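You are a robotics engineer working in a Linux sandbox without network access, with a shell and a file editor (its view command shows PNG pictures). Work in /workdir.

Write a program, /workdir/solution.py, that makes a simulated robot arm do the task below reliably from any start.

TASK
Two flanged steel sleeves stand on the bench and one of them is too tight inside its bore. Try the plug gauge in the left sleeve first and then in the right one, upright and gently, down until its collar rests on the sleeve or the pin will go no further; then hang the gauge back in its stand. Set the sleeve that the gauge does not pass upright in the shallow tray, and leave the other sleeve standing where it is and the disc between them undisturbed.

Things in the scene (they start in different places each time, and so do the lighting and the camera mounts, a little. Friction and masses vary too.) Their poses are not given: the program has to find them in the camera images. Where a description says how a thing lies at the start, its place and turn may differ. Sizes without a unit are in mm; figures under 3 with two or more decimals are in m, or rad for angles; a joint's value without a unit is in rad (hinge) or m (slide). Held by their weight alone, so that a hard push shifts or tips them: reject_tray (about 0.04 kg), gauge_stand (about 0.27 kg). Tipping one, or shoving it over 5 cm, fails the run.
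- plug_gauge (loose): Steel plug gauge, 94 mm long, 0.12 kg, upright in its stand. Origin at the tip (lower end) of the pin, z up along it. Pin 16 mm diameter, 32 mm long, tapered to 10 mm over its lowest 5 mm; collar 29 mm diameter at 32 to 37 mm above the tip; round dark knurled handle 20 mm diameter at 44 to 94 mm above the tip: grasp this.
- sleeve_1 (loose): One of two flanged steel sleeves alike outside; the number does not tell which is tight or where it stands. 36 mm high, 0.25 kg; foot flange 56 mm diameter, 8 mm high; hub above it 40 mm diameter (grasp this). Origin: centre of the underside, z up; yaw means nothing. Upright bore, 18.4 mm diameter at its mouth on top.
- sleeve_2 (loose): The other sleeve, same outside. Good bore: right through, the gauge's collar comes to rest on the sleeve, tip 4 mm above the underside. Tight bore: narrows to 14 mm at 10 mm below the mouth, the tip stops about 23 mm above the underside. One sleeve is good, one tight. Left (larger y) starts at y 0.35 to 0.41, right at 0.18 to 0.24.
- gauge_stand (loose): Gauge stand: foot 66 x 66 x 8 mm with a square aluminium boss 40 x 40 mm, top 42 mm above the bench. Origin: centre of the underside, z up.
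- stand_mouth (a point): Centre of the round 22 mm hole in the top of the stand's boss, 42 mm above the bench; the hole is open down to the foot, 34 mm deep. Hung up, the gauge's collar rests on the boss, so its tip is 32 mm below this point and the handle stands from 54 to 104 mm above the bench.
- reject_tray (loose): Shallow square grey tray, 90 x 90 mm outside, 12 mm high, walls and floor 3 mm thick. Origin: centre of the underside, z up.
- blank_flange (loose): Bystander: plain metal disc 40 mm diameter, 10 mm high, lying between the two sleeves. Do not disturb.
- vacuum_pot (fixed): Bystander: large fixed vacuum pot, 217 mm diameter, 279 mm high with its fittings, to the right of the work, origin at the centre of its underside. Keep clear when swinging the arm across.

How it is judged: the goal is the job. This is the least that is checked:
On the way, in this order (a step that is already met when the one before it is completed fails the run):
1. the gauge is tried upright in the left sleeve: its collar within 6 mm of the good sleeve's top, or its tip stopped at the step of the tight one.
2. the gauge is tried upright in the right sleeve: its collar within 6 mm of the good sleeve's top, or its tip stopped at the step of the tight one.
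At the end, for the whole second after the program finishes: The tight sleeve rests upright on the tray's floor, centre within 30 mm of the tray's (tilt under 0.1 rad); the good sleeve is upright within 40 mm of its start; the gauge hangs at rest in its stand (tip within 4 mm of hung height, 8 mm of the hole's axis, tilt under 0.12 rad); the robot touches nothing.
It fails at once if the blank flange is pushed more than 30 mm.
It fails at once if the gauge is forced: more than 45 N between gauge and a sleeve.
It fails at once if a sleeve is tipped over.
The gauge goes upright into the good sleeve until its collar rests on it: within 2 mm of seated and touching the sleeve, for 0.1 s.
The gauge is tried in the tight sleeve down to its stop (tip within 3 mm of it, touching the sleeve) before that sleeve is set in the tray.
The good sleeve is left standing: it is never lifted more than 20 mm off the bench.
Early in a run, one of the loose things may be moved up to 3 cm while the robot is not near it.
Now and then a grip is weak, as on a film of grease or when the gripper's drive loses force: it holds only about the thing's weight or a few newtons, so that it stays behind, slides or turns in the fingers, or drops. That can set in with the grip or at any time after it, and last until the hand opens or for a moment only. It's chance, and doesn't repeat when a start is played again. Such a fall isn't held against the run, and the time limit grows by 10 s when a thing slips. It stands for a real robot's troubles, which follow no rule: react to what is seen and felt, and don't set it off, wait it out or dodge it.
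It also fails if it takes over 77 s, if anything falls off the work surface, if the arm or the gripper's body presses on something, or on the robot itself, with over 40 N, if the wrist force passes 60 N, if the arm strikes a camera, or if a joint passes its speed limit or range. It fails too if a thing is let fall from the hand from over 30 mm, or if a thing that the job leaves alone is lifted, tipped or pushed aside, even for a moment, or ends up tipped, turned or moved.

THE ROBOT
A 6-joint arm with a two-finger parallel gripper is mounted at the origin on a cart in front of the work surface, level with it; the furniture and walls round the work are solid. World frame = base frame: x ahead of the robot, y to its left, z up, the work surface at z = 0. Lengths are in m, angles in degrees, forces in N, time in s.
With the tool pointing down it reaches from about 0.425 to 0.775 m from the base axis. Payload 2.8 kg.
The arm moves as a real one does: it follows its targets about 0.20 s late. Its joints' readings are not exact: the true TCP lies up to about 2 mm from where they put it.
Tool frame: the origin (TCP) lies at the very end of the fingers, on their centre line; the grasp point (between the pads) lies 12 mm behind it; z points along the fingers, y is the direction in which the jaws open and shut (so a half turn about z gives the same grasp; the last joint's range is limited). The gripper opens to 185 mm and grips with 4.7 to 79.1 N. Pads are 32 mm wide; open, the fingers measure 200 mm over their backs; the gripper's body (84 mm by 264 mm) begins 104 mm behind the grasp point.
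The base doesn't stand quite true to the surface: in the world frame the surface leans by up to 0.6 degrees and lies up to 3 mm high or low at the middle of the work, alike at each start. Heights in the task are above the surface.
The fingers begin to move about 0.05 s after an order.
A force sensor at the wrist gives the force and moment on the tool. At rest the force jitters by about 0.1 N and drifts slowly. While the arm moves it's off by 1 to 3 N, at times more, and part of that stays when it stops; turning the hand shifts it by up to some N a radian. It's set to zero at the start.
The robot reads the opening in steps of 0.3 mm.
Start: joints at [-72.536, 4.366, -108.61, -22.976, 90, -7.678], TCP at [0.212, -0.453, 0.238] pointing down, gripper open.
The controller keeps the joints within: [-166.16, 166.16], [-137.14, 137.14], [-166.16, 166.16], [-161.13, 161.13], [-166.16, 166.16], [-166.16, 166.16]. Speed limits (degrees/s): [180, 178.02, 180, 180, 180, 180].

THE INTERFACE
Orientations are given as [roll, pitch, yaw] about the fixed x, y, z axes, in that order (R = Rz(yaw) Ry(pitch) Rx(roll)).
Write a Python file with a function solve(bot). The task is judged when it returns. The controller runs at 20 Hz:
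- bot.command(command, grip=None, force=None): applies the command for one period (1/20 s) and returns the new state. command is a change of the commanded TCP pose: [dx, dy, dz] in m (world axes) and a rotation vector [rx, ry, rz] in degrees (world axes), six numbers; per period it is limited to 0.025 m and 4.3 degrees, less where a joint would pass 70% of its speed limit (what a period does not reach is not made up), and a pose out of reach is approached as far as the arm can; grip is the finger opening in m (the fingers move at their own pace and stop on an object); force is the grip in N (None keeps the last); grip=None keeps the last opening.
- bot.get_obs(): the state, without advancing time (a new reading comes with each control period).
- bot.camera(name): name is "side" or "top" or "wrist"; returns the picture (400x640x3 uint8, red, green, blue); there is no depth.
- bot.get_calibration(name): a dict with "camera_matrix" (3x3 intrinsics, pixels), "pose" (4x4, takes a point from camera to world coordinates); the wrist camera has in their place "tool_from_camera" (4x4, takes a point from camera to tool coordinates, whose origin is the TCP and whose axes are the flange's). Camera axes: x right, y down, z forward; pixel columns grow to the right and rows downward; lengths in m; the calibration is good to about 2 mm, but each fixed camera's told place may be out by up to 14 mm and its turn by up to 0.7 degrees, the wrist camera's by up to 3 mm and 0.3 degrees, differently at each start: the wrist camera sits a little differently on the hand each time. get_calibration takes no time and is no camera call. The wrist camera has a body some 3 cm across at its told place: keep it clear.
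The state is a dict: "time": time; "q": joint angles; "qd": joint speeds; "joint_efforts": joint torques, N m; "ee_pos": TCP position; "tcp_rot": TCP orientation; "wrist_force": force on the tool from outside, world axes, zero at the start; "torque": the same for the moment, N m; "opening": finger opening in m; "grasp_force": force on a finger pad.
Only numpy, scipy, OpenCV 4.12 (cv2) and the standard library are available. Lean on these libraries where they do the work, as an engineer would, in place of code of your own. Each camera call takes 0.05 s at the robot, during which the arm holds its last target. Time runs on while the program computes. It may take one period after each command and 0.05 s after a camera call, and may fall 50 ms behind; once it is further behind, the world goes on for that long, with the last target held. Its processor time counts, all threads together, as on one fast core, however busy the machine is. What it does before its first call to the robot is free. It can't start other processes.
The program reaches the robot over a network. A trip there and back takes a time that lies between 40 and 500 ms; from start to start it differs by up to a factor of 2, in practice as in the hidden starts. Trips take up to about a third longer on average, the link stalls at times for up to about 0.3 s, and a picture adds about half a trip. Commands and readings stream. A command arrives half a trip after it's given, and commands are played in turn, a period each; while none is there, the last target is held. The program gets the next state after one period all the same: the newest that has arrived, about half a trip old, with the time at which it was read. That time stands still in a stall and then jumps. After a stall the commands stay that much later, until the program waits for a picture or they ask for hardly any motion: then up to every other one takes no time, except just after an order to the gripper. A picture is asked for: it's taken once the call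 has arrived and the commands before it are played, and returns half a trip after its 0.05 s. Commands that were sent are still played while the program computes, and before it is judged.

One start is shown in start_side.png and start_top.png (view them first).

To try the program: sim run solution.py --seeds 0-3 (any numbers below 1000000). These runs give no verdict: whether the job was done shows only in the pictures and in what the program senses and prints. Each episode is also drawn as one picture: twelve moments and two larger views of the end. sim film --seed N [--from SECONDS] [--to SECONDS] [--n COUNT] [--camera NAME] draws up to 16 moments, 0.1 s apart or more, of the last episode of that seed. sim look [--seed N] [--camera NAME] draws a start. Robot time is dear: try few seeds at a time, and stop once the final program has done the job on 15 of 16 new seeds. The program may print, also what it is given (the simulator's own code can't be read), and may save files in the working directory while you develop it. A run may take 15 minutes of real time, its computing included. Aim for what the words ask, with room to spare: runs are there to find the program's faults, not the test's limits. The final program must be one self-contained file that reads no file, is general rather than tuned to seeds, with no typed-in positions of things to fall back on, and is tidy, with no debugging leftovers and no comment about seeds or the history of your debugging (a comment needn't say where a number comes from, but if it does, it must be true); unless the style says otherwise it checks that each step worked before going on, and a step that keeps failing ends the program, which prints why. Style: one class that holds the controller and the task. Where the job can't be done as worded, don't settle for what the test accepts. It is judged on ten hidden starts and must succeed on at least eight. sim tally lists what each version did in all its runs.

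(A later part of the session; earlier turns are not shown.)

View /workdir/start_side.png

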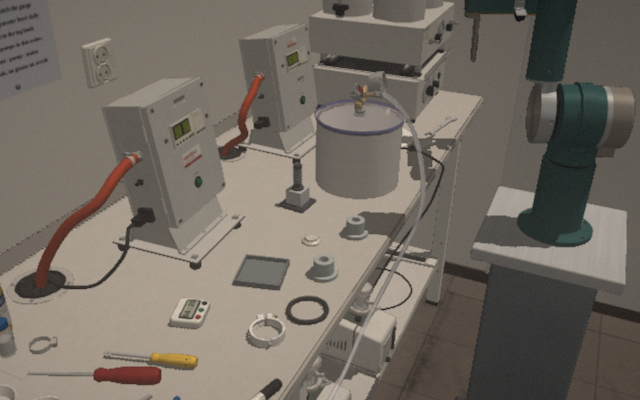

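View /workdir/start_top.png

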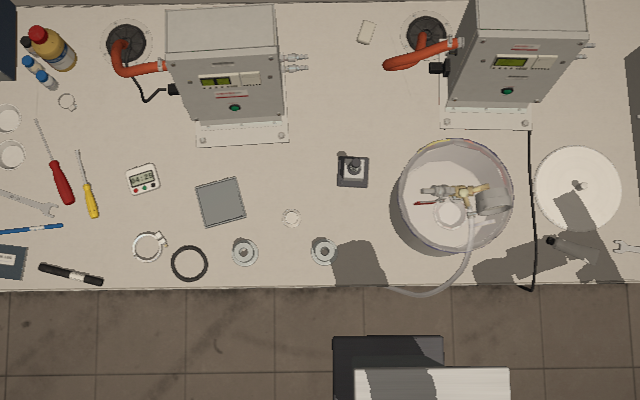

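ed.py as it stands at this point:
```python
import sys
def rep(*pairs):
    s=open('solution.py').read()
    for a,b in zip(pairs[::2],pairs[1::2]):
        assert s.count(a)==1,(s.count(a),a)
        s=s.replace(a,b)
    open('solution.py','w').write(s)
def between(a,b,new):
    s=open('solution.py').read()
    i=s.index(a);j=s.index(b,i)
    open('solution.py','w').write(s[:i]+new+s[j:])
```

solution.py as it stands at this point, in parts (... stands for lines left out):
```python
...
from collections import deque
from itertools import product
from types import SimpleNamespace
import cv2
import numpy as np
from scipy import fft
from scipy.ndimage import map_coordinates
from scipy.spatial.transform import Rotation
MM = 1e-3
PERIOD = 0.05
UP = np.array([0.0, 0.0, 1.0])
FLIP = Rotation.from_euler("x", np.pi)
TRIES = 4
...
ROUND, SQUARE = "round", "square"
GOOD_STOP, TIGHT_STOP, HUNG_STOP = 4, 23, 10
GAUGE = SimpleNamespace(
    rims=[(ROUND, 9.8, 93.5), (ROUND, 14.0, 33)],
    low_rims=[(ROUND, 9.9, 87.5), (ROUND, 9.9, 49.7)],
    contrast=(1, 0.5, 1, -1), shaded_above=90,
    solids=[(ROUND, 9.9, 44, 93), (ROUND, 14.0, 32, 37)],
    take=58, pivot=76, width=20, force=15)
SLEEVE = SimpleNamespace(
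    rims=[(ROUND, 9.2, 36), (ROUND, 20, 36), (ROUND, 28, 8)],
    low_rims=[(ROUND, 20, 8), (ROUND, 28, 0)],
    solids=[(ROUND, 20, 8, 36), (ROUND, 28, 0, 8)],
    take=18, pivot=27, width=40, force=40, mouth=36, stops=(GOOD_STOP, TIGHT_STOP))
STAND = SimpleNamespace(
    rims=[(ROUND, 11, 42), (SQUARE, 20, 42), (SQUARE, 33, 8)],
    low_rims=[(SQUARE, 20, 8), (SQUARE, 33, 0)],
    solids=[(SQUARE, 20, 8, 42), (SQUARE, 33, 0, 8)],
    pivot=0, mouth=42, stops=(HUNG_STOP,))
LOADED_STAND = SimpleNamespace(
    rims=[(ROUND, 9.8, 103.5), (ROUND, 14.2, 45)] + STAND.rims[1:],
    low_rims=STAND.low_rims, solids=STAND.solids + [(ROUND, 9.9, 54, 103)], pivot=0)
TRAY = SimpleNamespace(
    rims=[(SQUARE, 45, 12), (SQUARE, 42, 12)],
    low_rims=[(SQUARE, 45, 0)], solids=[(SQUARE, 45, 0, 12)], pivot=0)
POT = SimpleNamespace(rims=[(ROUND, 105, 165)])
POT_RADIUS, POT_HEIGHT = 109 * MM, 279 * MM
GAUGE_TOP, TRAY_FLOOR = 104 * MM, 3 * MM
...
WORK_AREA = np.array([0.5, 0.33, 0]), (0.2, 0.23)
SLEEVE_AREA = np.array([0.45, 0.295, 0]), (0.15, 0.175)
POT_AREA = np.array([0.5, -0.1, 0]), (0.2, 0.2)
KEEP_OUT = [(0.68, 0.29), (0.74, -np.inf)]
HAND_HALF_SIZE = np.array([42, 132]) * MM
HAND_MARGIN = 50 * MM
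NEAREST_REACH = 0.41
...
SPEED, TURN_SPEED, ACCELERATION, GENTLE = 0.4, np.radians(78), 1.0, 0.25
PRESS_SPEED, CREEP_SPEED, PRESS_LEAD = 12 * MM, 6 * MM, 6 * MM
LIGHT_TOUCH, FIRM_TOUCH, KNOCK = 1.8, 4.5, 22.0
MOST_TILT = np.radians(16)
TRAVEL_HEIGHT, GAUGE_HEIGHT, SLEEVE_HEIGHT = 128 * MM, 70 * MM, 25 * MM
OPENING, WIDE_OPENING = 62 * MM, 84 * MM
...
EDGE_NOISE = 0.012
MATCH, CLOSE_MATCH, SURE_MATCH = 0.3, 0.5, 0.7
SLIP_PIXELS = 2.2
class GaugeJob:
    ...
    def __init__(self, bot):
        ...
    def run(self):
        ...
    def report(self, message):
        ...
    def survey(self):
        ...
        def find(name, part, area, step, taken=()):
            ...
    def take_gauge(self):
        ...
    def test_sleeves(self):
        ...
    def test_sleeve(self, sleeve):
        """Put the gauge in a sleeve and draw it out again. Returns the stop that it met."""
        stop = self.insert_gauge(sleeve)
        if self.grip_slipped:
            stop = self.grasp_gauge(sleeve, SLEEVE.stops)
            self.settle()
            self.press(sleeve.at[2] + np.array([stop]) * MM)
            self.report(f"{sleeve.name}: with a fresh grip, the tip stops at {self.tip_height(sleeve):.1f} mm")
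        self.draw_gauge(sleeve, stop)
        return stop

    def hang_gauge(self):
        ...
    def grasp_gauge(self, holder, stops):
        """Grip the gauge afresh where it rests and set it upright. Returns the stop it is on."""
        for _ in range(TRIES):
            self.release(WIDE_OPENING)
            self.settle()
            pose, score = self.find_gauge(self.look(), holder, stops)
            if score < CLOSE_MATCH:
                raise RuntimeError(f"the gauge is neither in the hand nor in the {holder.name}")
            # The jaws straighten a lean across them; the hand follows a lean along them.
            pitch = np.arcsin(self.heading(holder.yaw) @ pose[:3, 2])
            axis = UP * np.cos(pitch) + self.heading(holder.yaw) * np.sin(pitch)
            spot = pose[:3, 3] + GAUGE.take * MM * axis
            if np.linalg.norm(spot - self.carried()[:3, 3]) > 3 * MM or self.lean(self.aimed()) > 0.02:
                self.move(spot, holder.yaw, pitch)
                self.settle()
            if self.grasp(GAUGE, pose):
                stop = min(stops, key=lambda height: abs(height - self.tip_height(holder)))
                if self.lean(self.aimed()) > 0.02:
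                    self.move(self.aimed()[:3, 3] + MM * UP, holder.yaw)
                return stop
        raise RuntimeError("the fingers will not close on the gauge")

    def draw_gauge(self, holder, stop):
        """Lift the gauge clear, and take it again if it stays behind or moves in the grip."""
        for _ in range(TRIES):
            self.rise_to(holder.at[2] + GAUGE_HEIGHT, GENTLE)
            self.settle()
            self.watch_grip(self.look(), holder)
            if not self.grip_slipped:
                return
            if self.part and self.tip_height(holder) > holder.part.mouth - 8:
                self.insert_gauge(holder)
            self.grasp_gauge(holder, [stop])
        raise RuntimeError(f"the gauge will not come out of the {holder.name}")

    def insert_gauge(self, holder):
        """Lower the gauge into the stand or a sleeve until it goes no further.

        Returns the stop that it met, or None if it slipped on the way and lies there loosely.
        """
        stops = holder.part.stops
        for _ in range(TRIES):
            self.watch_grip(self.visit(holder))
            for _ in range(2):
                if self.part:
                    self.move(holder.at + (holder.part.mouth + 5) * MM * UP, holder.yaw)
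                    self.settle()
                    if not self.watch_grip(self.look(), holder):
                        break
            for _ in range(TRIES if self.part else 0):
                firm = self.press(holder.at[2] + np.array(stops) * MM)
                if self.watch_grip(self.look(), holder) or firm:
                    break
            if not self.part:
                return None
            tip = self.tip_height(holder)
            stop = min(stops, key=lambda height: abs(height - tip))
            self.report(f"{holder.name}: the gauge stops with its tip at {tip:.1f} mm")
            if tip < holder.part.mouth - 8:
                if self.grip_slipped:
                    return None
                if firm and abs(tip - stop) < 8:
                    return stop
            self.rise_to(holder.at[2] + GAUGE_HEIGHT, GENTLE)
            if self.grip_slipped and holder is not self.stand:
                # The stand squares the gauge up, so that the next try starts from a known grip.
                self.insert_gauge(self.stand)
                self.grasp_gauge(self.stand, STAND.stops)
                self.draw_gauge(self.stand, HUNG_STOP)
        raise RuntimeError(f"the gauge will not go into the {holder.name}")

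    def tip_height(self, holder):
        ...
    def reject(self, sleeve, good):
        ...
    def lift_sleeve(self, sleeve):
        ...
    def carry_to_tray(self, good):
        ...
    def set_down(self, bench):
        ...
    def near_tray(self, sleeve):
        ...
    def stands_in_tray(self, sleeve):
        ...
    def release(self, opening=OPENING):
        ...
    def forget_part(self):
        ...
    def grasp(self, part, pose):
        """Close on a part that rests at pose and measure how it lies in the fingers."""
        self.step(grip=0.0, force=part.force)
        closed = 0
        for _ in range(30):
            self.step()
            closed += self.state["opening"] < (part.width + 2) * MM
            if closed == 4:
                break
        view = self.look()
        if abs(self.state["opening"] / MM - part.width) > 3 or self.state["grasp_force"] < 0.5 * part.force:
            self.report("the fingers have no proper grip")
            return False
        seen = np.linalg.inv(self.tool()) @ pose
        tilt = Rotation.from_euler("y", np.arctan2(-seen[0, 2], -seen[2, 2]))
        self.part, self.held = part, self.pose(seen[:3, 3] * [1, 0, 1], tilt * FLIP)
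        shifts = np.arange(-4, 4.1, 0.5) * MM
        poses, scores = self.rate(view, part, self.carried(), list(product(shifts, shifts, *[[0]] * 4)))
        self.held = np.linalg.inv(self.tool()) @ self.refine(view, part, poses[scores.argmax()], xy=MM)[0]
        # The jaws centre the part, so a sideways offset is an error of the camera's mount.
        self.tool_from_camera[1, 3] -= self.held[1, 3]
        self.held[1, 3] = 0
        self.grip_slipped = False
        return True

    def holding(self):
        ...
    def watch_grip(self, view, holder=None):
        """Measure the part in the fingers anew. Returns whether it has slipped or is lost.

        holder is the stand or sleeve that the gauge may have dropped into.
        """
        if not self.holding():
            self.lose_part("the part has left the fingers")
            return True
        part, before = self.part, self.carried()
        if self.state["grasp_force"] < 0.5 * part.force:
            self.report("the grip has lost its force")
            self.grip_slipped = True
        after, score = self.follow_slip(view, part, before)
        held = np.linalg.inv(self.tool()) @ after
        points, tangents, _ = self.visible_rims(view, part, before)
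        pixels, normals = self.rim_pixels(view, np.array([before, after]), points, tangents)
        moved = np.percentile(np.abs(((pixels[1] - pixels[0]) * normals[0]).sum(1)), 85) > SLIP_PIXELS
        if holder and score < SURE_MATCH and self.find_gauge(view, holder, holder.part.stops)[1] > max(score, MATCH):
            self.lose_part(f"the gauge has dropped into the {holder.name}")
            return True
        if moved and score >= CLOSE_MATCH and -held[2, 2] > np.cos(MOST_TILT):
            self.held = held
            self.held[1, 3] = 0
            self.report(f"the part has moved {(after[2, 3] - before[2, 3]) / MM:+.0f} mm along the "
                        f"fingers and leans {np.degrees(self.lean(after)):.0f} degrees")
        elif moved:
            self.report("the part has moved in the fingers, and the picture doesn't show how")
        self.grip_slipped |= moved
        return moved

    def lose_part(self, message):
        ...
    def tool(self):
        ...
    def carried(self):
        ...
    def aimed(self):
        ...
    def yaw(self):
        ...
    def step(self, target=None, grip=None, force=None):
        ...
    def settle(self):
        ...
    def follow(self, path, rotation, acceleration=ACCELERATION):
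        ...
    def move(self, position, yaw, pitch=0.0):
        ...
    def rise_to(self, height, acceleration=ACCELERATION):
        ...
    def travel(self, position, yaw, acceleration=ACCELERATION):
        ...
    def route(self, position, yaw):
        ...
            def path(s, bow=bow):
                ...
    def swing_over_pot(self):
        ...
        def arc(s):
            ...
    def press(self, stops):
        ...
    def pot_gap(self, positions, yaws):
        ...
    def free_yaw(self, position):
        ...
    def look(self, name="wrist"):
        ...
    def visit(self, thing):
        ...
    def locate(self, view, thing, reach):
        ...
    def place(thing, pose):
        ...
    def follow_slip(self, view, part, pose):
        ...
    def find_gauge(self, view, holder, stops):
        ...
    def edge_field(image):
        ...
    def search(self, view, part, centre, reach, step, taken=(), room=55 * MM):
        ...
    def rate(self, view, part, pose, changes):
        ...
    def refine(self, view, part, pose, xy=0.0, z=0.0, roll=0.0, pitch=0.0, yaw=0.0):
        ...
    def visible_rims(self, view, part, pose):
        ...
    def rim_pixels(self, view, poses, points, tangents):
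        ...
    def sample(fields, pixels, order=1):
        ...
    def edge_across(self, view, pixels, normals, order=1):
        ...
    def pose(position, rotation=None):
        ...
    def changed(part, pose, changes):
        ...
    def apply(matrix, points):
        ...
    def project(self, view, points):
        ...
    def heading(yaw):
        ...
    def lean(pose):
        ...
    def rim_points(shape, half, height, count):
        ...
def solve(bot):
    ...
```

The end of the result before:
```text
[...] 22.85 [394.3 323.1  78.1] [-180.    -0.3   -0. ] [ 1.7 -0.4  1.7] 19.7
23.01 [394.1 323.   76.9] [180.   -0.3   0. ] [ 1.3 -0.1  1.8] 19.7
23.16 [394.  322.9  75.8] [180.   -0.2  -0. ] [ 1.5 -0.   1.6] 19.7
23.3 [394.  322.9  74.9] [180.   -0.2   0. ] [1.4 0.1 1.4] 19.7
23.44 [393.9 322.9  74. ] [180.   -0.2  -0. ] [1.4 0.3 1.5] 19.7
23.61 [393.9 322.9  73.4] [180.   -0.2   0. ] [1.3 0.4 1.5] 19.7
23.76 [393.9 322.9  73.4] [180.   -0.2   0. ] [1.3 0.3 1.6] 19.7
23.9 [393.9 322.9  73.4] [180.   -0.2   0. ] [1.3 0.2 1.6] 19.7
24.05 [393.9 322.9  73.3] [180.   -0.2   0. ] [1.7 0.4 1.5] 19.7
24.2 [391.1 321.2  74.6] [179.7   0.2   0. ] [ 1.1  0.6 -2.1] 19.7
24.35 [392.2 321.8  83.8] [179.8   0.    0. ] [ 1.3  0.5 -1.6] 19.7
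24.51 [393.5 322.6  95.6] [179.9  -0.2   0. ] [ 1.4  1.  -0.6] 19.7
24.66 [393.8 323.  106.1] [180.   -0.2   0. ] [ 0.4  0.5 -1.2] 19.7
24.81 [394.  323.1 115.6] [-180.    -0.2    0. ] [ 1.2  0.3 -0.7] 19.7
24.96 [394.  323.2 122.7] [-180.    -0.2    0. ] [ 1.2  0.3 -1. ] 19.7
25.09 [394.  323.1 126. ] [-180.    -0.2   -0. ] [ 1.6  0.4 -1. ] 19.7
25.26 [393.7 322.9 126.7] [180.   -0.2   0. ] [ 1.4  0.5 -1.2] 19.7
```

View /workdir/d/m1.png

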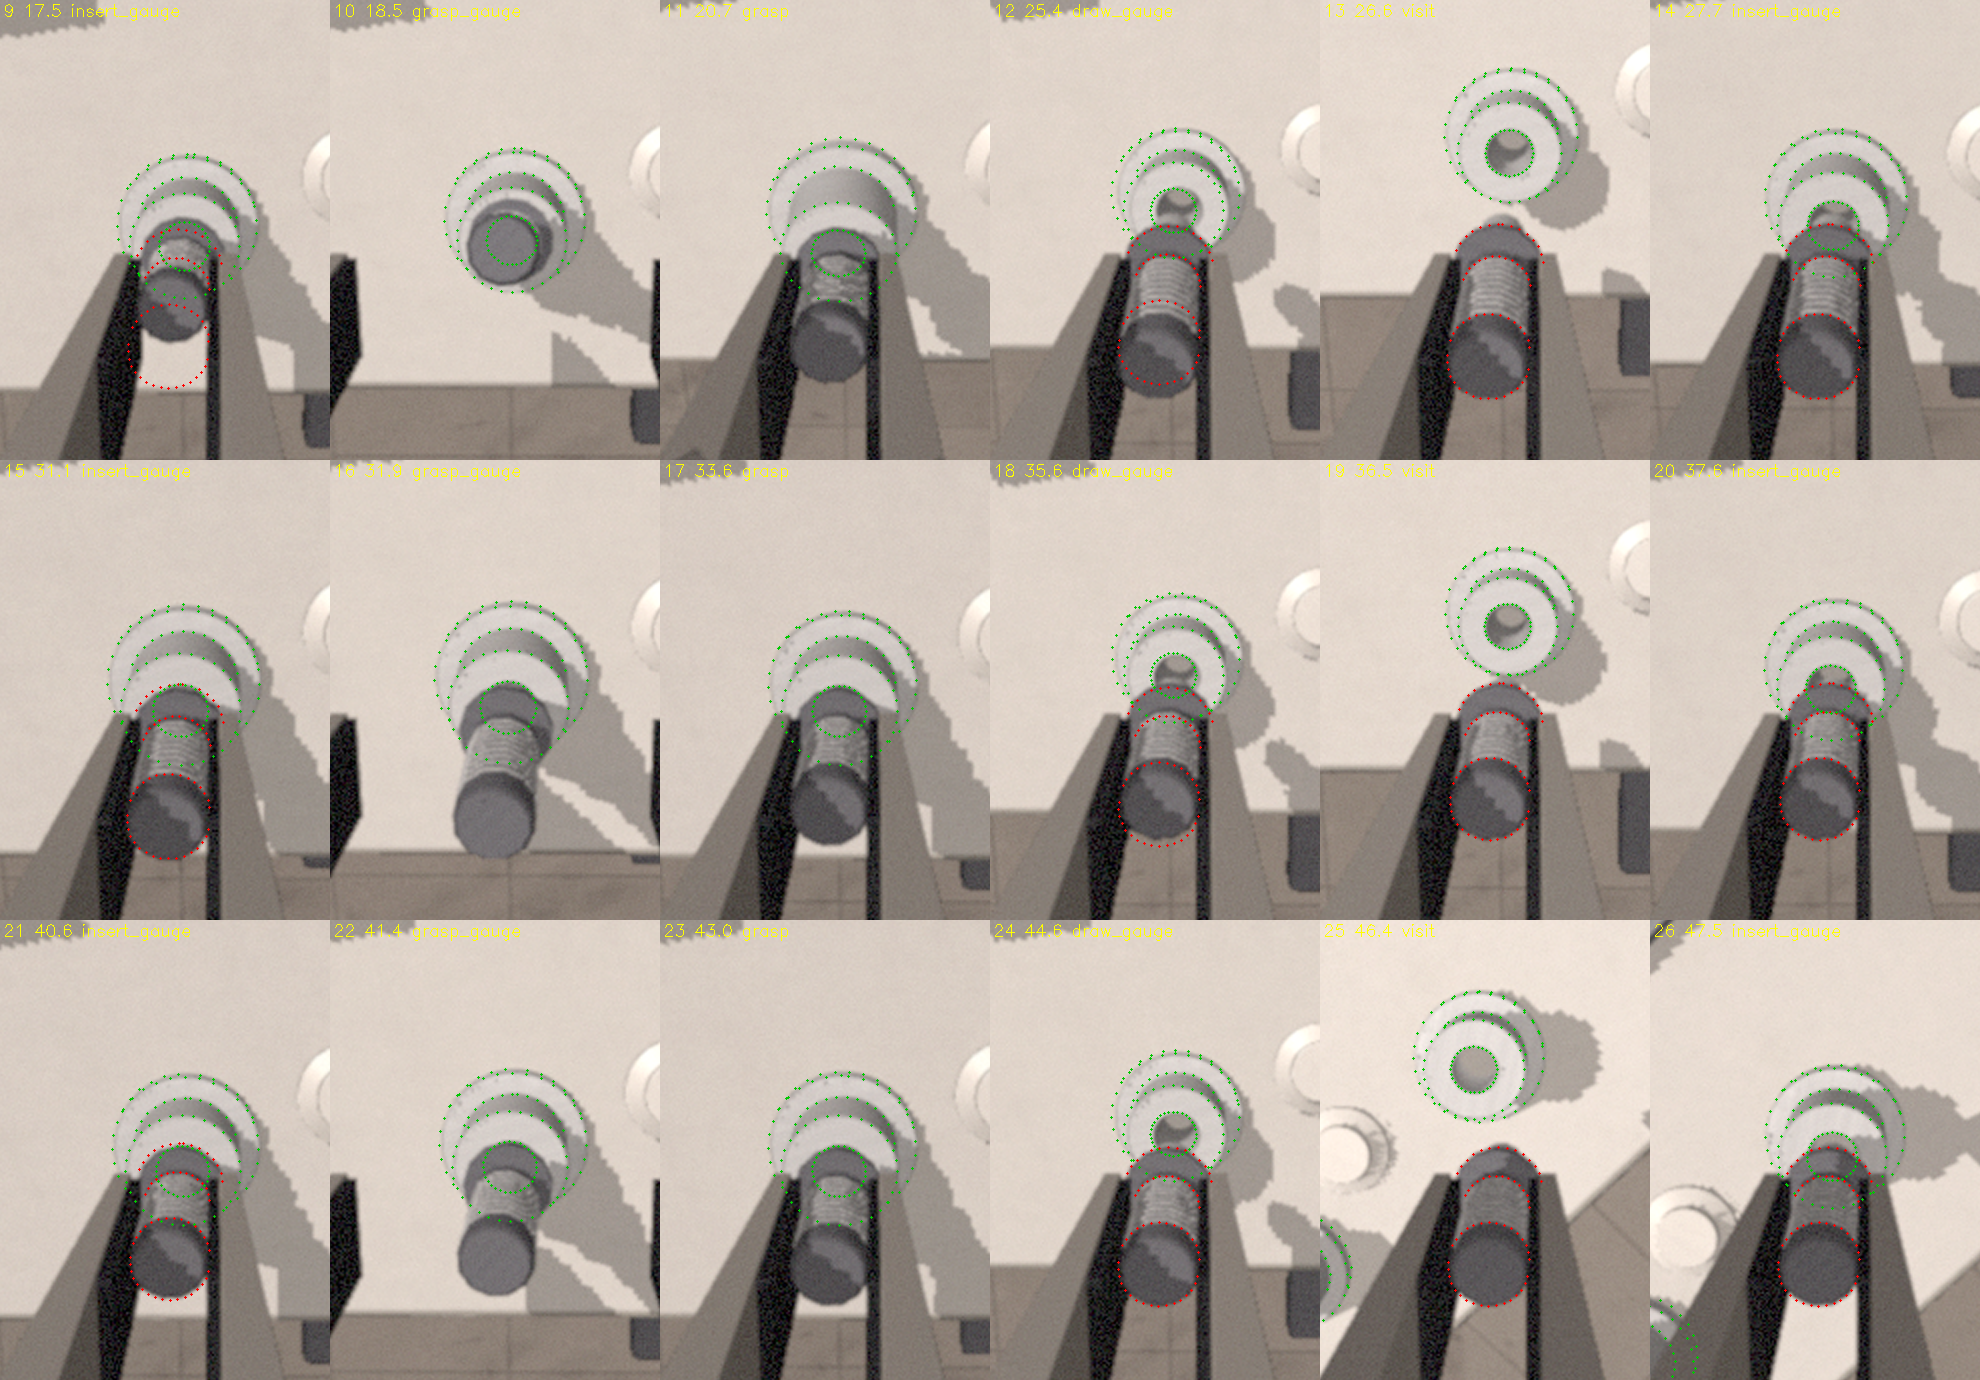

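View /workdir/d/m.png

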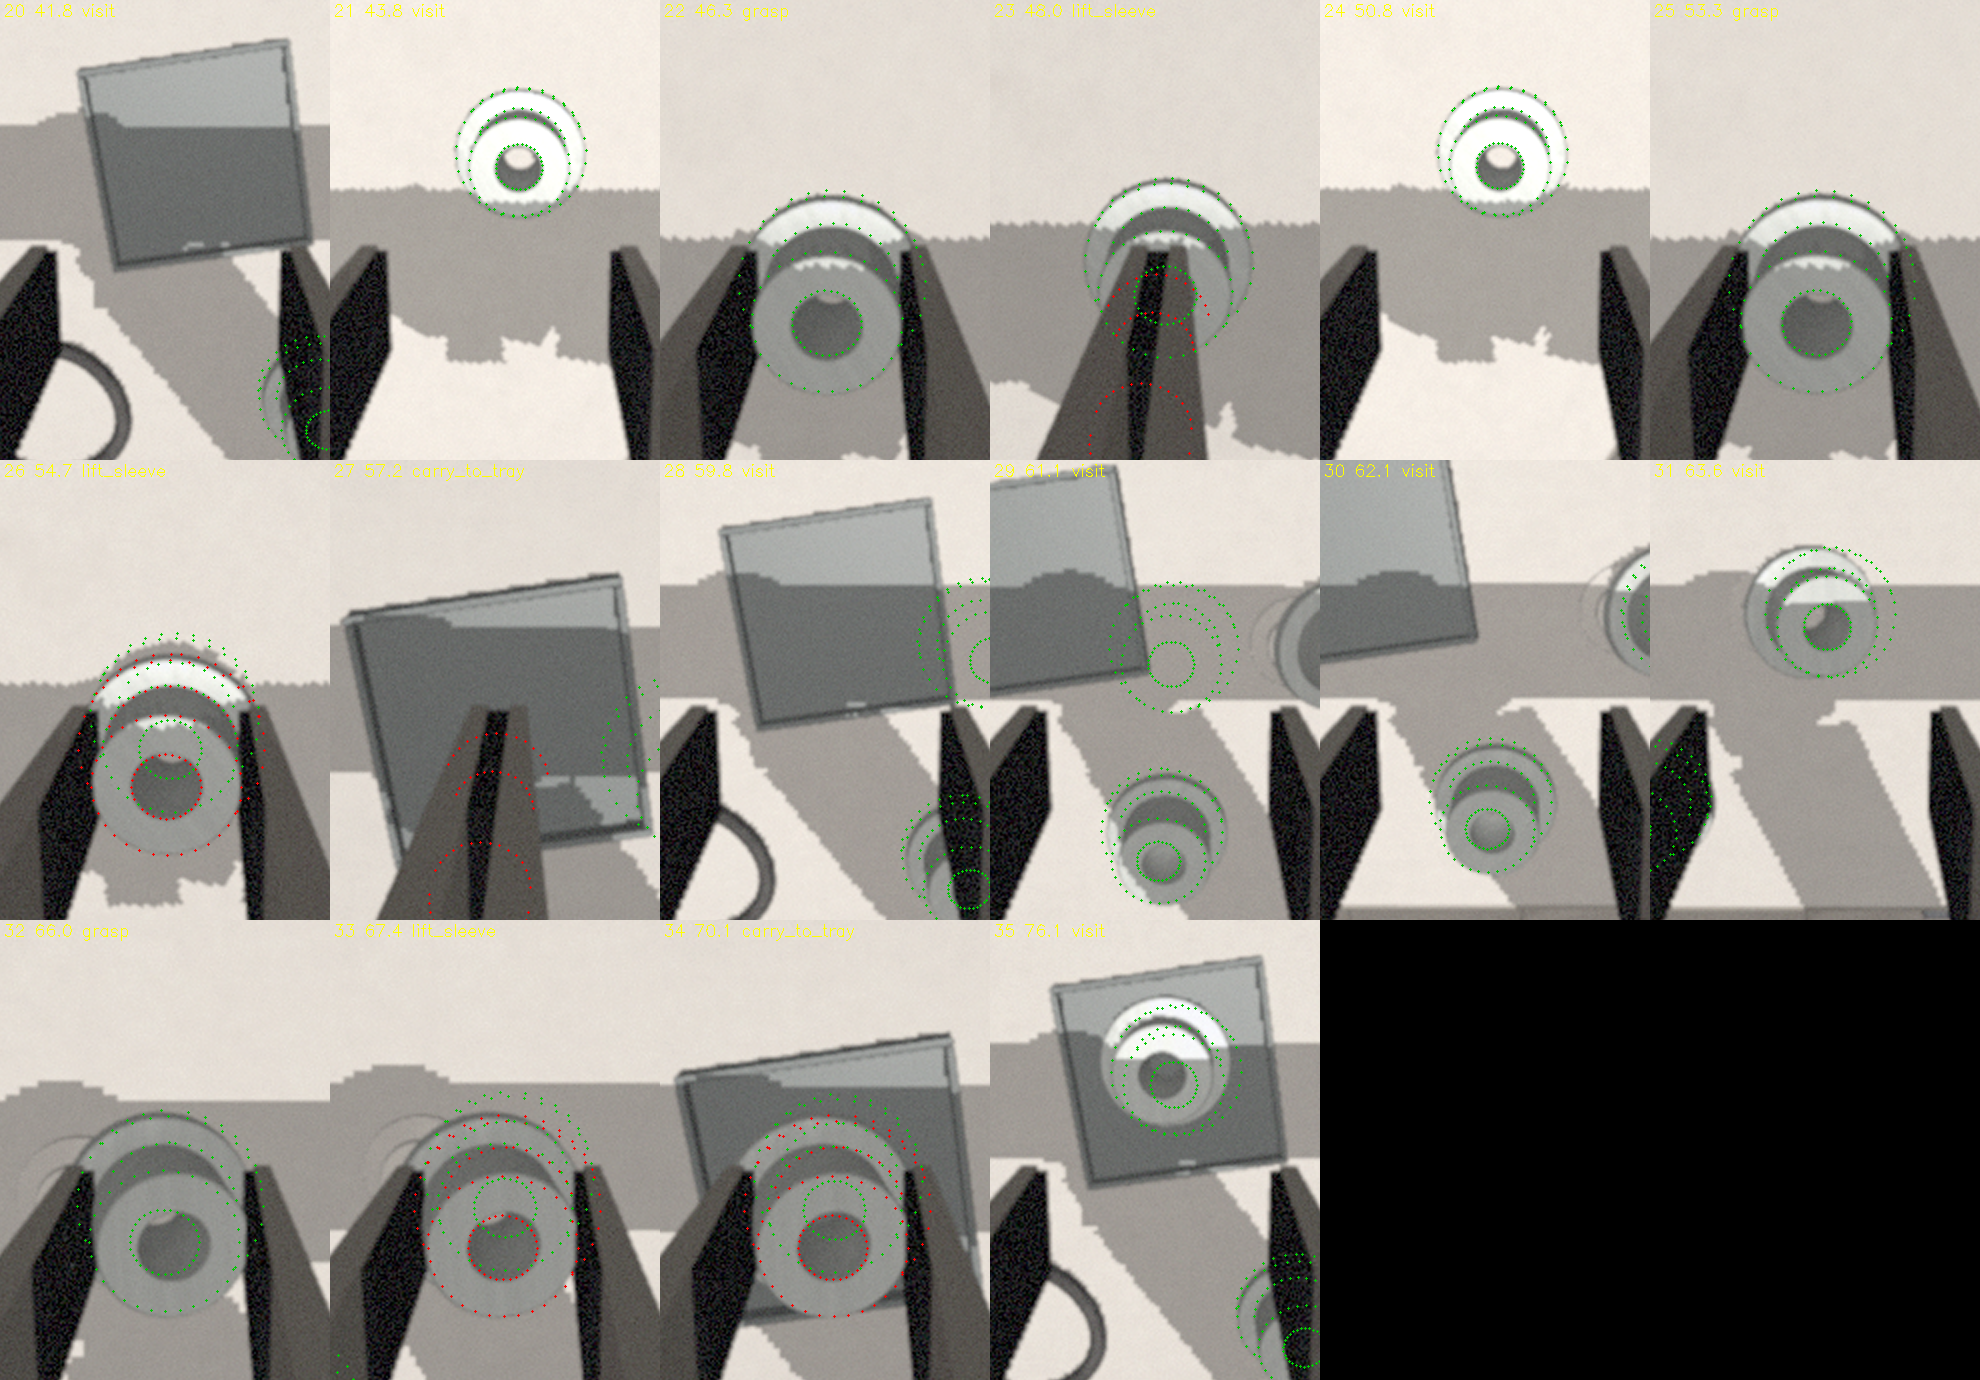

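```bash
cd /workdir; python3 - <<'E'
from ed import *
rep('''        if self.grip_slipped:
            stop = self.grasp_gauge(sleeve, SLEEVE.stops)
            self.settle()
            self.press(sleeve.at[2] + np.array([stop]) * MM)
            self.report(f"{sleeve.name}: with a fresh grip, the tip stops at {self.tip_height(sleeve):.1f} mm")
        self.draw_gauge(sleeve, stop)
        return stop
''','''        for _ in range(TRIES):
            if not self.grip_slipped:
                self.draw_gauge(sleeve, stop)
                return stop
            stop = self.grasp_gauge(sleeve, SLEEVE.stops)
            self.settle()
            self.press(sleeve.at[2] + np.array([stop]) * MM)
            if not self.watch_grip(self.look(), sleeve):
                self.report(f"{sleeve.name}: gripped afresh, the tip stops at {self.tip_height(sleeve):.1f} mm")
        raise RuntimeError(f"the gauge keeps slipping in the {sleeve.name}")
''','''        # The jaws centre the part, so a sideways offset is an error of the camera's mount.
        self.tool_from_camera[1, 3] -= self.held[1, 3]
        self.held[1, 3] = 0
''','''        if part is GAUGE:
            # The jaws centre the gauge, so a sideways offset is an error of the camera's mount.
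            self.tool_from_camera[1, 3] -= self.held[1, 3]
            self.held[1, 3] = 0
''','''            self.held = held
            self.held[1, 3] = 0
''','''            self.held = held
''','Returns the stop that it met, or None if it slipped on the way and lies there loosely.','Returns the stop that it met, or None if the grip slipped and has to be renewed.')
E
sed -n 1,520p solution.py; awk 'length>115' solution.py; python3 -m pyflakes solution.py
```

```text
"""Try a plug gauge in two sleeves and set the tight sleeve in the reject tray.

Parts are found by matching their rims to picture edges: roughly in the top camera, then
closely in the wrist camera just before each use. The wrist camera also follows the part
in the fingers, and every move that ends on something is guarded by the wrist force.
Lengths are in m, forces in N and angles in rad unless marked otherwise.
"""
from collections import deque
from itertools import product
from types import SimpleNamespace

import cv2
import numpy as np
from scipy import fft
from scipy.ndimage import map_coordinates
from scipy.spatial.transform import Rotation

MM = 1e-3
PERIOD = 0.05
UP = np.array([0.0, 0.0, 1.0])
FLIP = Rotation.from_euler("x", np.pi)
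TRIES = 4

# Part models, in mm. Rims (shape, half width, height) show as edges from above, low rims
# only from the side; solids (shape, half width, bottom, top) can hide them. A part turns
# about the height of its pivot. One that is picked up has the height at which the
# fingertips take it, its width there and its grip force. One that takes the gauge has the
# height of its mouth and the heights at which the gauge's tip can come to rest.
# The gauge's low rims are the ends of its light knurl. Its contrast says, for each rim, how
# surely the outer side is the brighter one; the near side of its top is lost in shading.
ROUND, SQUARE = "round", "square"
GOOD_STOP, TIGHT_STOP, HUNG_STOP = 4, 23, 10
GAUGE = SimpleNamespace(
    rims=[(ROUND, 9.8, 93.5), (ROUND, 14.0, 33)],
    low_rims=[(ROUND, 9.9, 87.5), (ROUND, 9.9, 49.7)],
    contrast=(1, 0.5, 1, -1), shaded_above=90,
    solids=[(ROUND, 9.9, 44, 93), (ROUND, 14.0, 32, 37)],
    take=58, pivot=76, width=20, force=15)
SLEEVE = SimpleNamespace(
    rims=[(ROUND, 9.2, 36), (ROUND, 20, 36), (ROUND, 28, 8)],
    low_rims=[(ROUND, 20, 8), (ROUND, 28, 0)],
    solids=[(ROUND, 20, 8, 36), (ROUND, 28, 0, 8)],
    take=18, pivot=27, width=40, force=40, mouth=36, stops=(GOOD_STOP, TIGHT_STOP))
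STAND = SimpleNamespace(
    rims=[(ROUND, 11, 42), (SQUARE, 20, 42), (SQUARE, 33, 8)],
    low_rims=[(SQUARE, 20, 8), (SQUARE, 33, 0)],
    solids=[(SQUARE, 20, 8, 42), (SQUARE, 33, 0, 8)],
    pivot=0, mouth=42, stops=(HUNG_STOP,))
LOADED_STAND = SimpleNamespace(
    rims=[(ROUND, 9.8, 103.5), (ROUND, 14.2, 45)] + STAND.rims[1:],
    low_rims=STAND.low_rims, solids=STAND.solids + [(ROUND, 9.9, 54, 103)], pivot=0)
TRAY = SimpleNamespace(
    rims=[(SQUARE, 45, 12), (SQUARE, 42, 12)],
    low_rims=[(SQUARE, 45, 0)], solids=[(SQUARE, 45, 0, 12)], pivot=0)
POT = SimpleNamespace(rims=[(ROUND, 105, 165)])
POT_RADIUS, POT_HEIGHT = 109 * MM, 279 * MM
GAUGE_TOP, TRAY_FLOOR = 104 * MM, 3 * MM

# The work cell: where to search (centre, half size), and the space that the instruments
# along the back of the bench take up (everything beyond these x, y corners).
WORK_AREA = np.array([0.5, 0.33, 0]), (0.2, 0.23)
SLEEVE_AREA = np.array([0.45, 0.295, 0]), (0.15, 0.175)
POT_AREA = np.array([0.5, -0.1, 0]), (0.2, 0.2)
KEEP_OUT = [(0.68, 0.29), (0.74, -np.inf)]
HAND_HALF_SIZE = np.array([42, 132]) * MM
HAND_MARGIN = 50 * MM
NEAREST_REACH = 0.41

# Motion.
SPEED, TURN_SPEED, ACCELERATION, GENTLE = 0.4, np.radians(78), 1.0, 0.25
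PRESS_SPEED, CREEP_SPEED, PRESS_LEAD = 12 * MM, 6 * MM, 6 * MM
LIGHT_TOUCH, FIRM_TOUCH, KNOCK = 1.8, 4.5, 22.0
MOST_TILT = np.radians(16)
TRAVEL_HEIGHT, GAUGE_HEIGHT, SLEEVE_HEIGHT = 128 * MM, 70 * MM, 25 * MM
OPENING, WIDE_OPENING = 62 * MM, 84 * MM

# Vision: the log-brightness slope per pixel below which an edge counts as noise, the
# lowest scores that count as a match, and how many pixels a held part may seem to move.
EDGE_NOISE = 0.012
MATCH, CLOSE_MATCH, SURE_MATCH = 0.3, 0.5, 0.7
SLIP_PIXELS = 2.2


class GaugeJob:
    """The arm's controller, its vision and the task.

    Moves are given for the origin of the part in the hand, which they keep upright, or
    for the TCP when the hand is empty. A step that keeps failing raises RuntimeError.
    """

    def __init__(self, bot):
        self.bot = bot
        self.calibration = {name: bot.get_calibration(name) for name in ("top", "wrist")}
        self.tool_from_camera = np.array(self.calibration["wrist"]["tool_from_camera"])
        self.state = bot.get_obs()
        self.recent = deque([self.state], maxlen=4)
        self.target = self.tool()
        self.part = None
        self.held = self.pose(np.zeros(3), FLIP)
        self.last_held_at = None
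        self.grip_slipped = False
        self.pot = self.stand = self.tray = self.sleeves = None

    # ---------------------------------------------------------------------- task

    def run(self):
        self.survey()
        self.swing_over_pot()
        self.take_gauge()
        tight, good = self.test_sleeves()
        self.hang_gauge()
        self.reject(tight, good)
        self.report(f"done: the {tight.name} is tight and stands in the tray")

    def report(self, message):
        print(f"{self.state['time']:5.1f} s  {message}")

    def survey(self):
        """Find everything roughly in the top camera."""
        view = self.look("top")

        def find(name, part, area, step, taken=()):
            pose, score = self.search(view, part, *area, step, taken)
            if score < MATCH:
                raise RuntimeError(f"the {name} is not to be seen in the top camera")
            return SimpleNamespace(name=name, part=part, pose=pose, at=pose[:3, 3], yaw=0.0)

        self.pot = find("pot", POT, POT_AREA, 3 * MM)
        self.tray = find("tray", TRAY, WORK_AREA, 2 * MM)
        self.stand = find("stand", LOADED_STAND, WORK_AREA, 2 * MM, [self.tray])
        first = find("first sleeve", SLEEVE, SLEEVE_AREA, 1.5 * MM, [self.tray, self.stand])
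        second = find("second sleeve", SLEEVE, SLEEVE_AREA, 1.5 * MM, [self.tray, self.stand, first])
        self.sleeves = sorted([first, second], key=lambda sleeve: -sleeve.at[1])
        self.sleeves[0].name, self.sleeves[1].name = "left sleeve", "right sleeve"
        self.target = self.tool()

    def take_gauge(self):
        """Grasp the gauge in its stand and draw it out."""
        stand = self.stand
        view = self.visit(stand)
        self.place(stand, self.refine(view, LOADED_STAND, stand.pose, z=3 * MM, xy=3 * MM)[0])
        for thing in [self.tray] + self.sleeves:
            thing.at[2] = stand.at[2]
        stand.part = STAND
        self.move(stand.at + TRAVEL_HEIGHT * UP, stand.yaw)
        self.move(stand.at + (HUNG_STOP + GAUGE.take) * MM * UP, stand.yaw)
        self.grasp_gauge(stand, STAND.stops)
        self.draw_gauge(stand, HUNG_STOP)

    def test_sleeves(self):
        """Try the gauge in the left sleeve, then the right. Returns (tight, good)."""
        for _ in range(2):
            stops = [self.test_sleeve(sleeve) for sleeve in self.sleeves]
            if stops[0] != stops[1]:
                return self.sleeves if stops[0] == TIGHT_STOP else self.sleeves[::-1]
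            self.report("both sleeves gave the same result")
        self.hang_gauge()
        raise RuntimeError("the gauge does not tell the sleeves apart")

    def test_sleeve(self, sleeve):
        """Put the gauge in a sleeve and draw it out again. Returns the stop that it met."""
        stop = self.insert_gauge(sleeve)
        for _ in range(TRIES):
            if not self.grip_slipped:
                self.draw_gauge(sleeve, stop)
                return stop
            stop = self.grasp_gauge(sleeve, SLEEVE.stops)
            self.settle()
            self.press(sleeve.at[2] + np.array([stop]) * MM)
            if not self.watch_grip(self.look(), sleeve):
                self.report(f"{sleeve.name}: gripped afresh, the tip stops at {self.tip_height(sleeve):.1f} mm")
        raise RuntimeError(f"the gauge keeps slipping in the {sleeve.name}")

    def hang_gauge(self):
        """Hang the gauge in its stand, let go and see that it hangs there."""
        stand = self.stand
        self.insert_gauge(stand)
        self.release()
        self.move(stand.at + TRAVEL_HEIGHT * UP, stand.yaw)
        if self.find_gauge(self.look(), stand, STAND.stops)[1] < CLOSE_MATCH:
            raise RuntimeError("the gauge is not to be seen in its stand")

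    def grasp_gauge(self, holder, stops):
        """Grip the gauge afresh where it rests and set it upright. Returns the stop it is on."""
        for _ in range(TRIES):
            self.release(WIDE_OPENING)
            self.settle()
            pose, score = self.find_gauge(self.look(), holder, stops)
            if score < CLOSE_MATCH:
                raise RuntimeError(f"the gauge is neither in the hand nor in the {holder.name}")
            # The jaws straighten a lean across them; the hand follows a lean along them.
            pitch = np.arcsin(self.heading(holder.yaw) @ pose[:3, 2])
            axis = UP * np.cos(pitch) + self.heading(holder.yaw) * np.sin(pitch)
            spot = pose[:3, 3] + GAUGE.take * MM * axis
            if np.linalg.norm(spot - self.carried()[:3, 3]) > 3 * MM or self.lean(self.aimed()) > 0.02:
                self.move(spot, holder.yaw, pitch)
                self.settle()
            if self.grasp(GAUGE, pose):
                stop = min(stops, key=lambda height: abs(height - self.tip_height(holder)))
                if self.lean(self.aimed()) > 0.02:
                    self.move(self.aimed()[:3, 3] + MM * UP, holder.yaw)
                return stop
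        raise RuntimeError("the fingers will not close on the gauge")

    def draw_gauge(self, holder, stop):
        """Lift the gauge clear, and take it again if it stays behind or moves in the grip."""
        for _ in range(TRIES):
            self.rise_to(holder.at[2] + GAUGE_HEIGHT, GENTLE)
            self.settle()
            self.watch_grip(self.look(), holder)
            if not self.grip_slipped:
                return
            if self.part and self.tip_height(holder) > holder.part.mouth - 8:
                self.insert_gauge(holder)
            self.grasp_gauge(holder, [stop])
        raise RuntimeError(f"the gauge will not come out of the {holder.name}")

    def insert_gauge(self, holder):
        """Lower the gauge into the stand or a sleeve until it goes no further.

        Returns the stop that it met, or None if the grip slipped and has to be renewed.
        """
        stops = holder.part.stops
        for _ in range(TRIES):
            self.watch_grip(self.visit(holder))
            for _ in range(2):
                if self.part:
                    self.move(holder.at + (holder.part.mouth + 5) * MM * UP, holder.yaw)
                    self.settle()
                    if not self.watch_grip(self.look(), holder):
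                        break
            for _ in range(TRIES if self.part else 0):
                firm = self.press(holder.at[2] + np.array(stops) * MM)
                if self.watch_grip(self.look(), holder) or firm:
                    break
            if not self.part:
                return None
            tip = self.tip_height(holder)
            stop = min(stops, key=lambda height: abs(height - tip))
            self.report(f"{holder.name}: the gauge stops with its tip at {tip:.1f} mm")
            if tip < holder.part.mouth - 8:
                if self.grip_slipped:
                    return None
                if firm and abs(tip - stop) < 8:
                    return stop
            self.rise_to(holder.at[2] + GAUGE_HEIGHT, GENTLE)
            if self.grip_slipped and holder is not self.stand:
                # The stand squares the gauge up, so that the next try starts from a known grip.
                self.insert_gauge(self.stand)
                self.grasp_gauge(self.stand, STAND.stops)
                self.draw_gauge(self.stand, HUNG_STOP)
        raise RuntimeError(f"the gauge will not go into the {holder.name}")

    def tip_height(self, holder):
        """Height of the held gauge's tip above the holder's underside, in mm."""
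        return (self.carried()[2, 3] - holder.at[2]) / MM

    def reject(self, sleeve, good):
        """Set the sleeve in the tray and see that it stands on the tray's floor."""
        tray = self.tray
        self.visit(tray)
        for _ in range(TRIES):
            self.visit(sleeve)
            if self.stands_in_tray(sleeve):
                return
            self.lift_sleeve(sleeve)
            if self.part and (not self.grip_slipped or self.near_tray(sleeve)):
                self.carry_to_tray(good)
            if self.part:
                self.set_down(tray.at[2])
            sleeve.at[:2] = self.last_held_at[:2]
            self.release()
            self.rise_to(tray.at[2] + TRAVEL_HEIGHT)
            if self.near_tray(sleeve):
                view = self.visit(tray)
                if self.locate(view, sleeve, 30 * MM) and self.stands_in_tray(sleeve):
                    return
        raise RuntimeError(f"the {sleeve.name} could not be set in the tray")

    def lift_sleeve(self, sleeve):
        """Grasp the sleeve's hub, lift it a little and see how it is held."""
        self.last_held_at = sleeve.at.copy()
        self.move(sleeve.at + 70 * MM * UP, sleeve.yaw)
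        self.move(sleeve.at + SLEEVE.take * MM * UP, sleeve.yaw)
        self.settle()
        if self.grasp(SLEEVE, self.pose(sleeve.at)):
            self.rise_to(sleeve.at[2] + SLEEVE_HEIGHT, GENTLE)
            self.settle()
            self.watch_grip(self.look())

    def carry_to_tray(self, good):
        """Carry the sleeve over the tray, no higher than what stands on the way needs."""
        tray = self.tray
        path = self.route(tray.at, tray.yaw)(np.linspace(0, 1, 30)[:, None])
        height = SLEEVE_HEIGHT
        for thing, room, top in ((good, 70 * MM, SLEEVE.mouth * MM), (self.stand, 80 * MM, GAUGE_TOP)):
            gaps = np.linalg.norm(path[:, :2] - thing.at[:2], axis=1)
            if gaps.min() < min(room, gaps[0] - MM):
                height = max(height, top + 15 * MM)
        self.rise_to(tray.at[2] + height, 2 * GENTLE)
        self.travel(tray.at + height * UP, tray.yaw, 2 * GENTLE)
        self.settle()
        self.watch_grip(self.look())
        if self.part and (self.grip_slipped or height > SLEEVE_HEIGHT):
            self.move(tray.at + SLEEVE_HEIGHT * UP, tray.yaw)

    def set_down(self, bench):
        """Lower the held sleeve, upright, onto what is under it."""
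        self.move(np.r_[self.aimed()[:2, 3], bench + 12 * MM], self.yaw())
        self.settle()
        self.press(np.array([bench + TRAY_FLOOR]))

    def near_tray(self, sleeve):
        return np.linalg.norm(sleeve.at - self.tray.at) < 80 * MM

    def stands_in_tray(self, sleeve):
        """Whether the flange lies within the tray's walls, and so flat on its floor."""
        offset = self.apply(np.linalg.inv(self.tray.pose), sleeve.at)
        return np.abs(offset[:2]).max() < 12 * MM

    # ------------------------------------------------------------------- gripper

    def release(self, opening=OPENING):
        """Open the fingers, if they aren't open."""
        self.forget_part()
        for _ in range(30):
            if abs(self.state["opening"] - opening) < 3 * MM:
                return
            self.step(grip=opening)
        raise RuntimeError("the fingers will not open")

    def forget_part(self):
        self.part, self.held = None, self.pose(np.zeros(3), FLIP)

    def grasp(self, part, pose):
        """Close on a part that rests at pose and measure how it lies in the fingers."""
        self.step(grip=0.0, force=part.force)
        closed = 0
        for _ in range(30):
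            self.step()
            closed += self.state["opening"] < (part.width + 2) * MM
            if closed == 4:
                break
        view = self.look()
        if abs(self.state["opening"] / MM - part.width) > 3 or self.state["grasp_force"] < 0.5 * part.force:
            self.report("the fingers have no proper grip")
            return False
        seen = np.linalg.inv(self.tool()) @ pose
        tilt = Rotation.from_euler("y", np.arctan2(-seen[0, 2], -seen[2, 2]))
        self.part, self.held = part, self.pose(seen[:3, 3] * [1, 0, 1], tilt * FLIP)
        shifts = np.arange(-4, 4.1, 0.5) * MM
        poses, scores = self.rate(view, part, self.carried(), list(product(shifts, shifts, *[[0]] * 4)))
        self.held = np.linalg.inv(self.tool()) @ self.refine(view, part, poses[scores.argmax()], xy=MM)[0]
        if part is GAUGE:
            # The jaws centre the gauge, so a sideways offset is an error of the camera's mount.
            self.tool_from_camera[1, 3] -= self.held[1, 3]
            self.held[1, 3] = 0
        self.grip_slipped = False
        return True

    def holding(self):
        return self.part is not None and self.state["opening"] > (self.part.width - 5) * MM

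    def watch_grip(self, view, holder=None):
        """Measure the part in the fingers anew. Returns whether it has slipped or is lost.

        holder is the stand or sleeve that the gauge may have dropped into.
        """
        if not self.holding():
            self.lose_part("the part has left the fingers")
            return True
        part, before = self.part, self.carried()
        if self.state["grasp_force"] < 0.5 * part.force:
            self.report("the grip has lost its force")
            self.grip_slipped = True
        after, score = self.follow_slip(view, part, before)
        held = np.linalg.inv(self.tool()) @ after
        points, tangents, _ = self.visible_rims(view, part, before)
        pixels, normals = self.rim_pixels(view, np.array([before, after]), points, tangents)
        moved = np.percentile(np.abs(((pixels[1] - pixels[0]) * normals[0]).sum(1)), 85) > SLIP_PIXELS
        if holder and score < SURE_MATCH and self.find_gauge(view, holder, holder.part.stops)[1] > max(score, MATCH):
            self.lose_part(f"the gauge has dropped into the {holder.name}")
            return True
        if moved and score >= CLOSE_MATCH and -held[2, 2] > np.cos(MOST_TILT):
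            self.held = held
            self.report(f"the part has moved {(after[2, 3] - before[2, 3]) / MM:+.0f} mm along the "
                        f"fingers and leans {np.degrees(self.lean(after)):.0f} degrees")
        elif moved:
            self.report("the part has moved in the fingers, and the picture doesn't show how")
        self.grip_slipped |= moved
        return moved

    def lose_part(self, message):
        """Note that the part is gone, and back off in case the fingers press on it."""
        self.report(message)
        self.grip_slipped = True
        empty = not self.holding()
        self.forget_part()
        if empty:
            self.rise_to(self.target[2, 3] + 12 * MM)

    # -------------------------------------------------------------------- motion

    def tool(self):
        """The tool's measured pose."""
        return self.pose(self.state["ee_pos"], Rotation.from_euler("xyz", self.state["tcp_rot"], degrees=True))

    def carried(self):
        """The measured pose of the part in the hand."""
        return self.tool() @ self.held

    def aimed(self):
        """The commanded pose of the part in the hand."""
        return self.target @ self.held

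    def yaw(self):
        return np.arctan2(self.target[0, 1], -self.target[1, 1])

    def step(self, target=None, grip=None, force=None):
        """Command a tool pose for one period."""
        target = self.target if target is None else target
        turn = Rotation.from_matrix(target[:3, :3] @ self.target[:3, :3].T).as_rotvec(degrees=True)
        self.state = self.bot.command(np.r_[target[:3, 3] - self.target[:3, 3], turn], grip, force)
        self.target = target
        self.recent.append(self.state)
        if self.holding():
            self.last_held_at = self.carried()[:3, 3]

    def settle(self):
        """Wait for the arm to come to rest. If it stays short of its target, go on from there."""
        for count in range(40):
            self.step()
            error = np.linalg.norm(self.state["ee_pos"] - self.target[:3, 3])
            if count >= 3 and error < 2 * MM and np.abs(self.state["qd"]).max() < 0.7:
                return
        self.report(f"the arm stays {error / MM:.0f} mm short of its target")
        self.target = self.tool()

    def follow(self, path, rotation, acceleration=ACCELERATION):
        """Run smoothly along path(0..1) while turning to the given orientation."""
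        start = Rotation.from_matrix(self.aimed()[:3, :3])
        turn = (rotation * start.inv()).as_rotvec()
        angle = np.linalg.norm(turn)
        length = np.linalg.norm(np.diff(path(np.linspace(0, 1, 20)[:, None]), axis=0), axis=1).sum()
        duration = max(1.5 * length / SPEED, 1.5 * angle / TURN_SPEED,
                       np.sqrt(6 * max(length, 0.15 * angle) / acceleration))
        part_from_tool = np.linalg.inv(self.held)
        most_force = np.linalg.norm(self.state["wrist_force"]) + KNOCK
        for time in np.linspace(0, 1, int(duration / PERIOD) + 2)[1:]:
            s = time * time * (3 - 2 * time)
            self.step(self.pose(path(s), Rotation.from_rotvec(s * turn) * start) @ part_from_tool)
            if np.linalg.norm(self.state["wrist_force"]) > most_force:
                self.step(self.tool())
                raise RuntimeError("the hand has run into something")

    def move(self, position, yaw, pitch=0.0):
        start = self.aimed()[:3, 3]
        self.follow(lambda s: start + s * (position - start), Rotation.from_euler("yz", [pitch, yaw]))

    def rise_to(self, height, acceleration=ACCELERATION):
        """Go straight up without turning."""
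        start = self.aimed()
        self.follow(lambda s: start[:3, 3] + s * (height - start[2, 3]) * UP,
                    Rotation.from_matrix(start[:3, :3]), acceleration)

    def travel(self, position, yaw, acceleration=ACCELERATION):
        self.follow(self.route(position, yaw), Rotation.from_rotvec(yaw * UP), acceleration)

    def route(self, position, yaw):
        """A path to position, bowed away from the pot as far as the turning hand needs."""
        start, start_yaw = self.aimed()[:3, 3], self.yaw()
        away = ((start + position) / 2 - self.pot.at) * [1, 1, 0]
        away /= np.linalg.norm(away)
        shares = np.linspace(0, 1, 15)
        for bow in np.arange(0, 0.09, 0.01):
            def path(s, bow=bow):
                return start + s * (position - start) + 4 * s * (1 - s) * bow * away
            gaps = self.pot_gap(path(shares[:, None]), start_yaw + shares * (yaw - start_yaw))
            if gaps.min() >= min(0.7 * HAND_MARGIN, gaps[0] - MM, gaps[-1] - MM):
                break
        return path

    def swing_over_pot(self):
        """Rise above the pot and swing round the base to over the stand."""
        height = POT_HEIGHT + 50 * MM
        self.step(grip=WIDE_OPENING)
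        self.rise_to(height)
        start, end = complex(*self.target[:2, 3]), complex(*self.stand.at[:2])
        end *= min(1, 0.6 / abs(end))

        def arc(s):
            point = start * (end / start) ** s
            return point.real * np.array([1, 0, 0]) + point.imag * np.array([0, 1, 0]) + height * UP

        self.follow(arc, Rotation.from_rotvec(self.free_yaw(self.stand.at) * UP))

    def press(self, stops):
        """Go down until something resists, creeping near the heights where it is expected.

        Returns whether the contact is firm. A light force that lasts stops the move too:
        that is all a part shows when it slides in a weak grip.
        """
        for _ in range(3):
            self.step()
        zero = np.mean([state["wrist_force"][2] for state in self.recent])
        dragging = waiting = 0
        while waiting < 9 and self.holding():
            lead = self.state["ee_pos"][2] - self.target[2, 3]
            above = (self.aimed()[2, 3] - stops) / MM
            if dragging < 10 and above.max() > -10 and lead < PRESS_LEAD:
                waiting = 0
                speed = CREEP_SPEED if np.any((above < 2) & (above > -7)) else PRESS_SPEED
                self.step(self.pose(-speed * PERIOD * UP) @ self.target)
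            else:
                waiting += 1
                self.step()
            force = self.state["wrist_force"][2] - zero
            if force > FIRM_TOUCH:
                lead = self.state["ee_pos"][2] - self.target[2, 3]
                self.step(self.pose((lead - MM) * UP) @ self.target)
        if holder and score < SURE_MATCH and self.find_gauge(view, holder, holder.part.stops)[1] > max(score, MATCH):
            likely = (across > 0.8 * energy) & (signs[:, None] * (gx * normals[..., 0] + gy * normals[..., 1]) >= 0)
```

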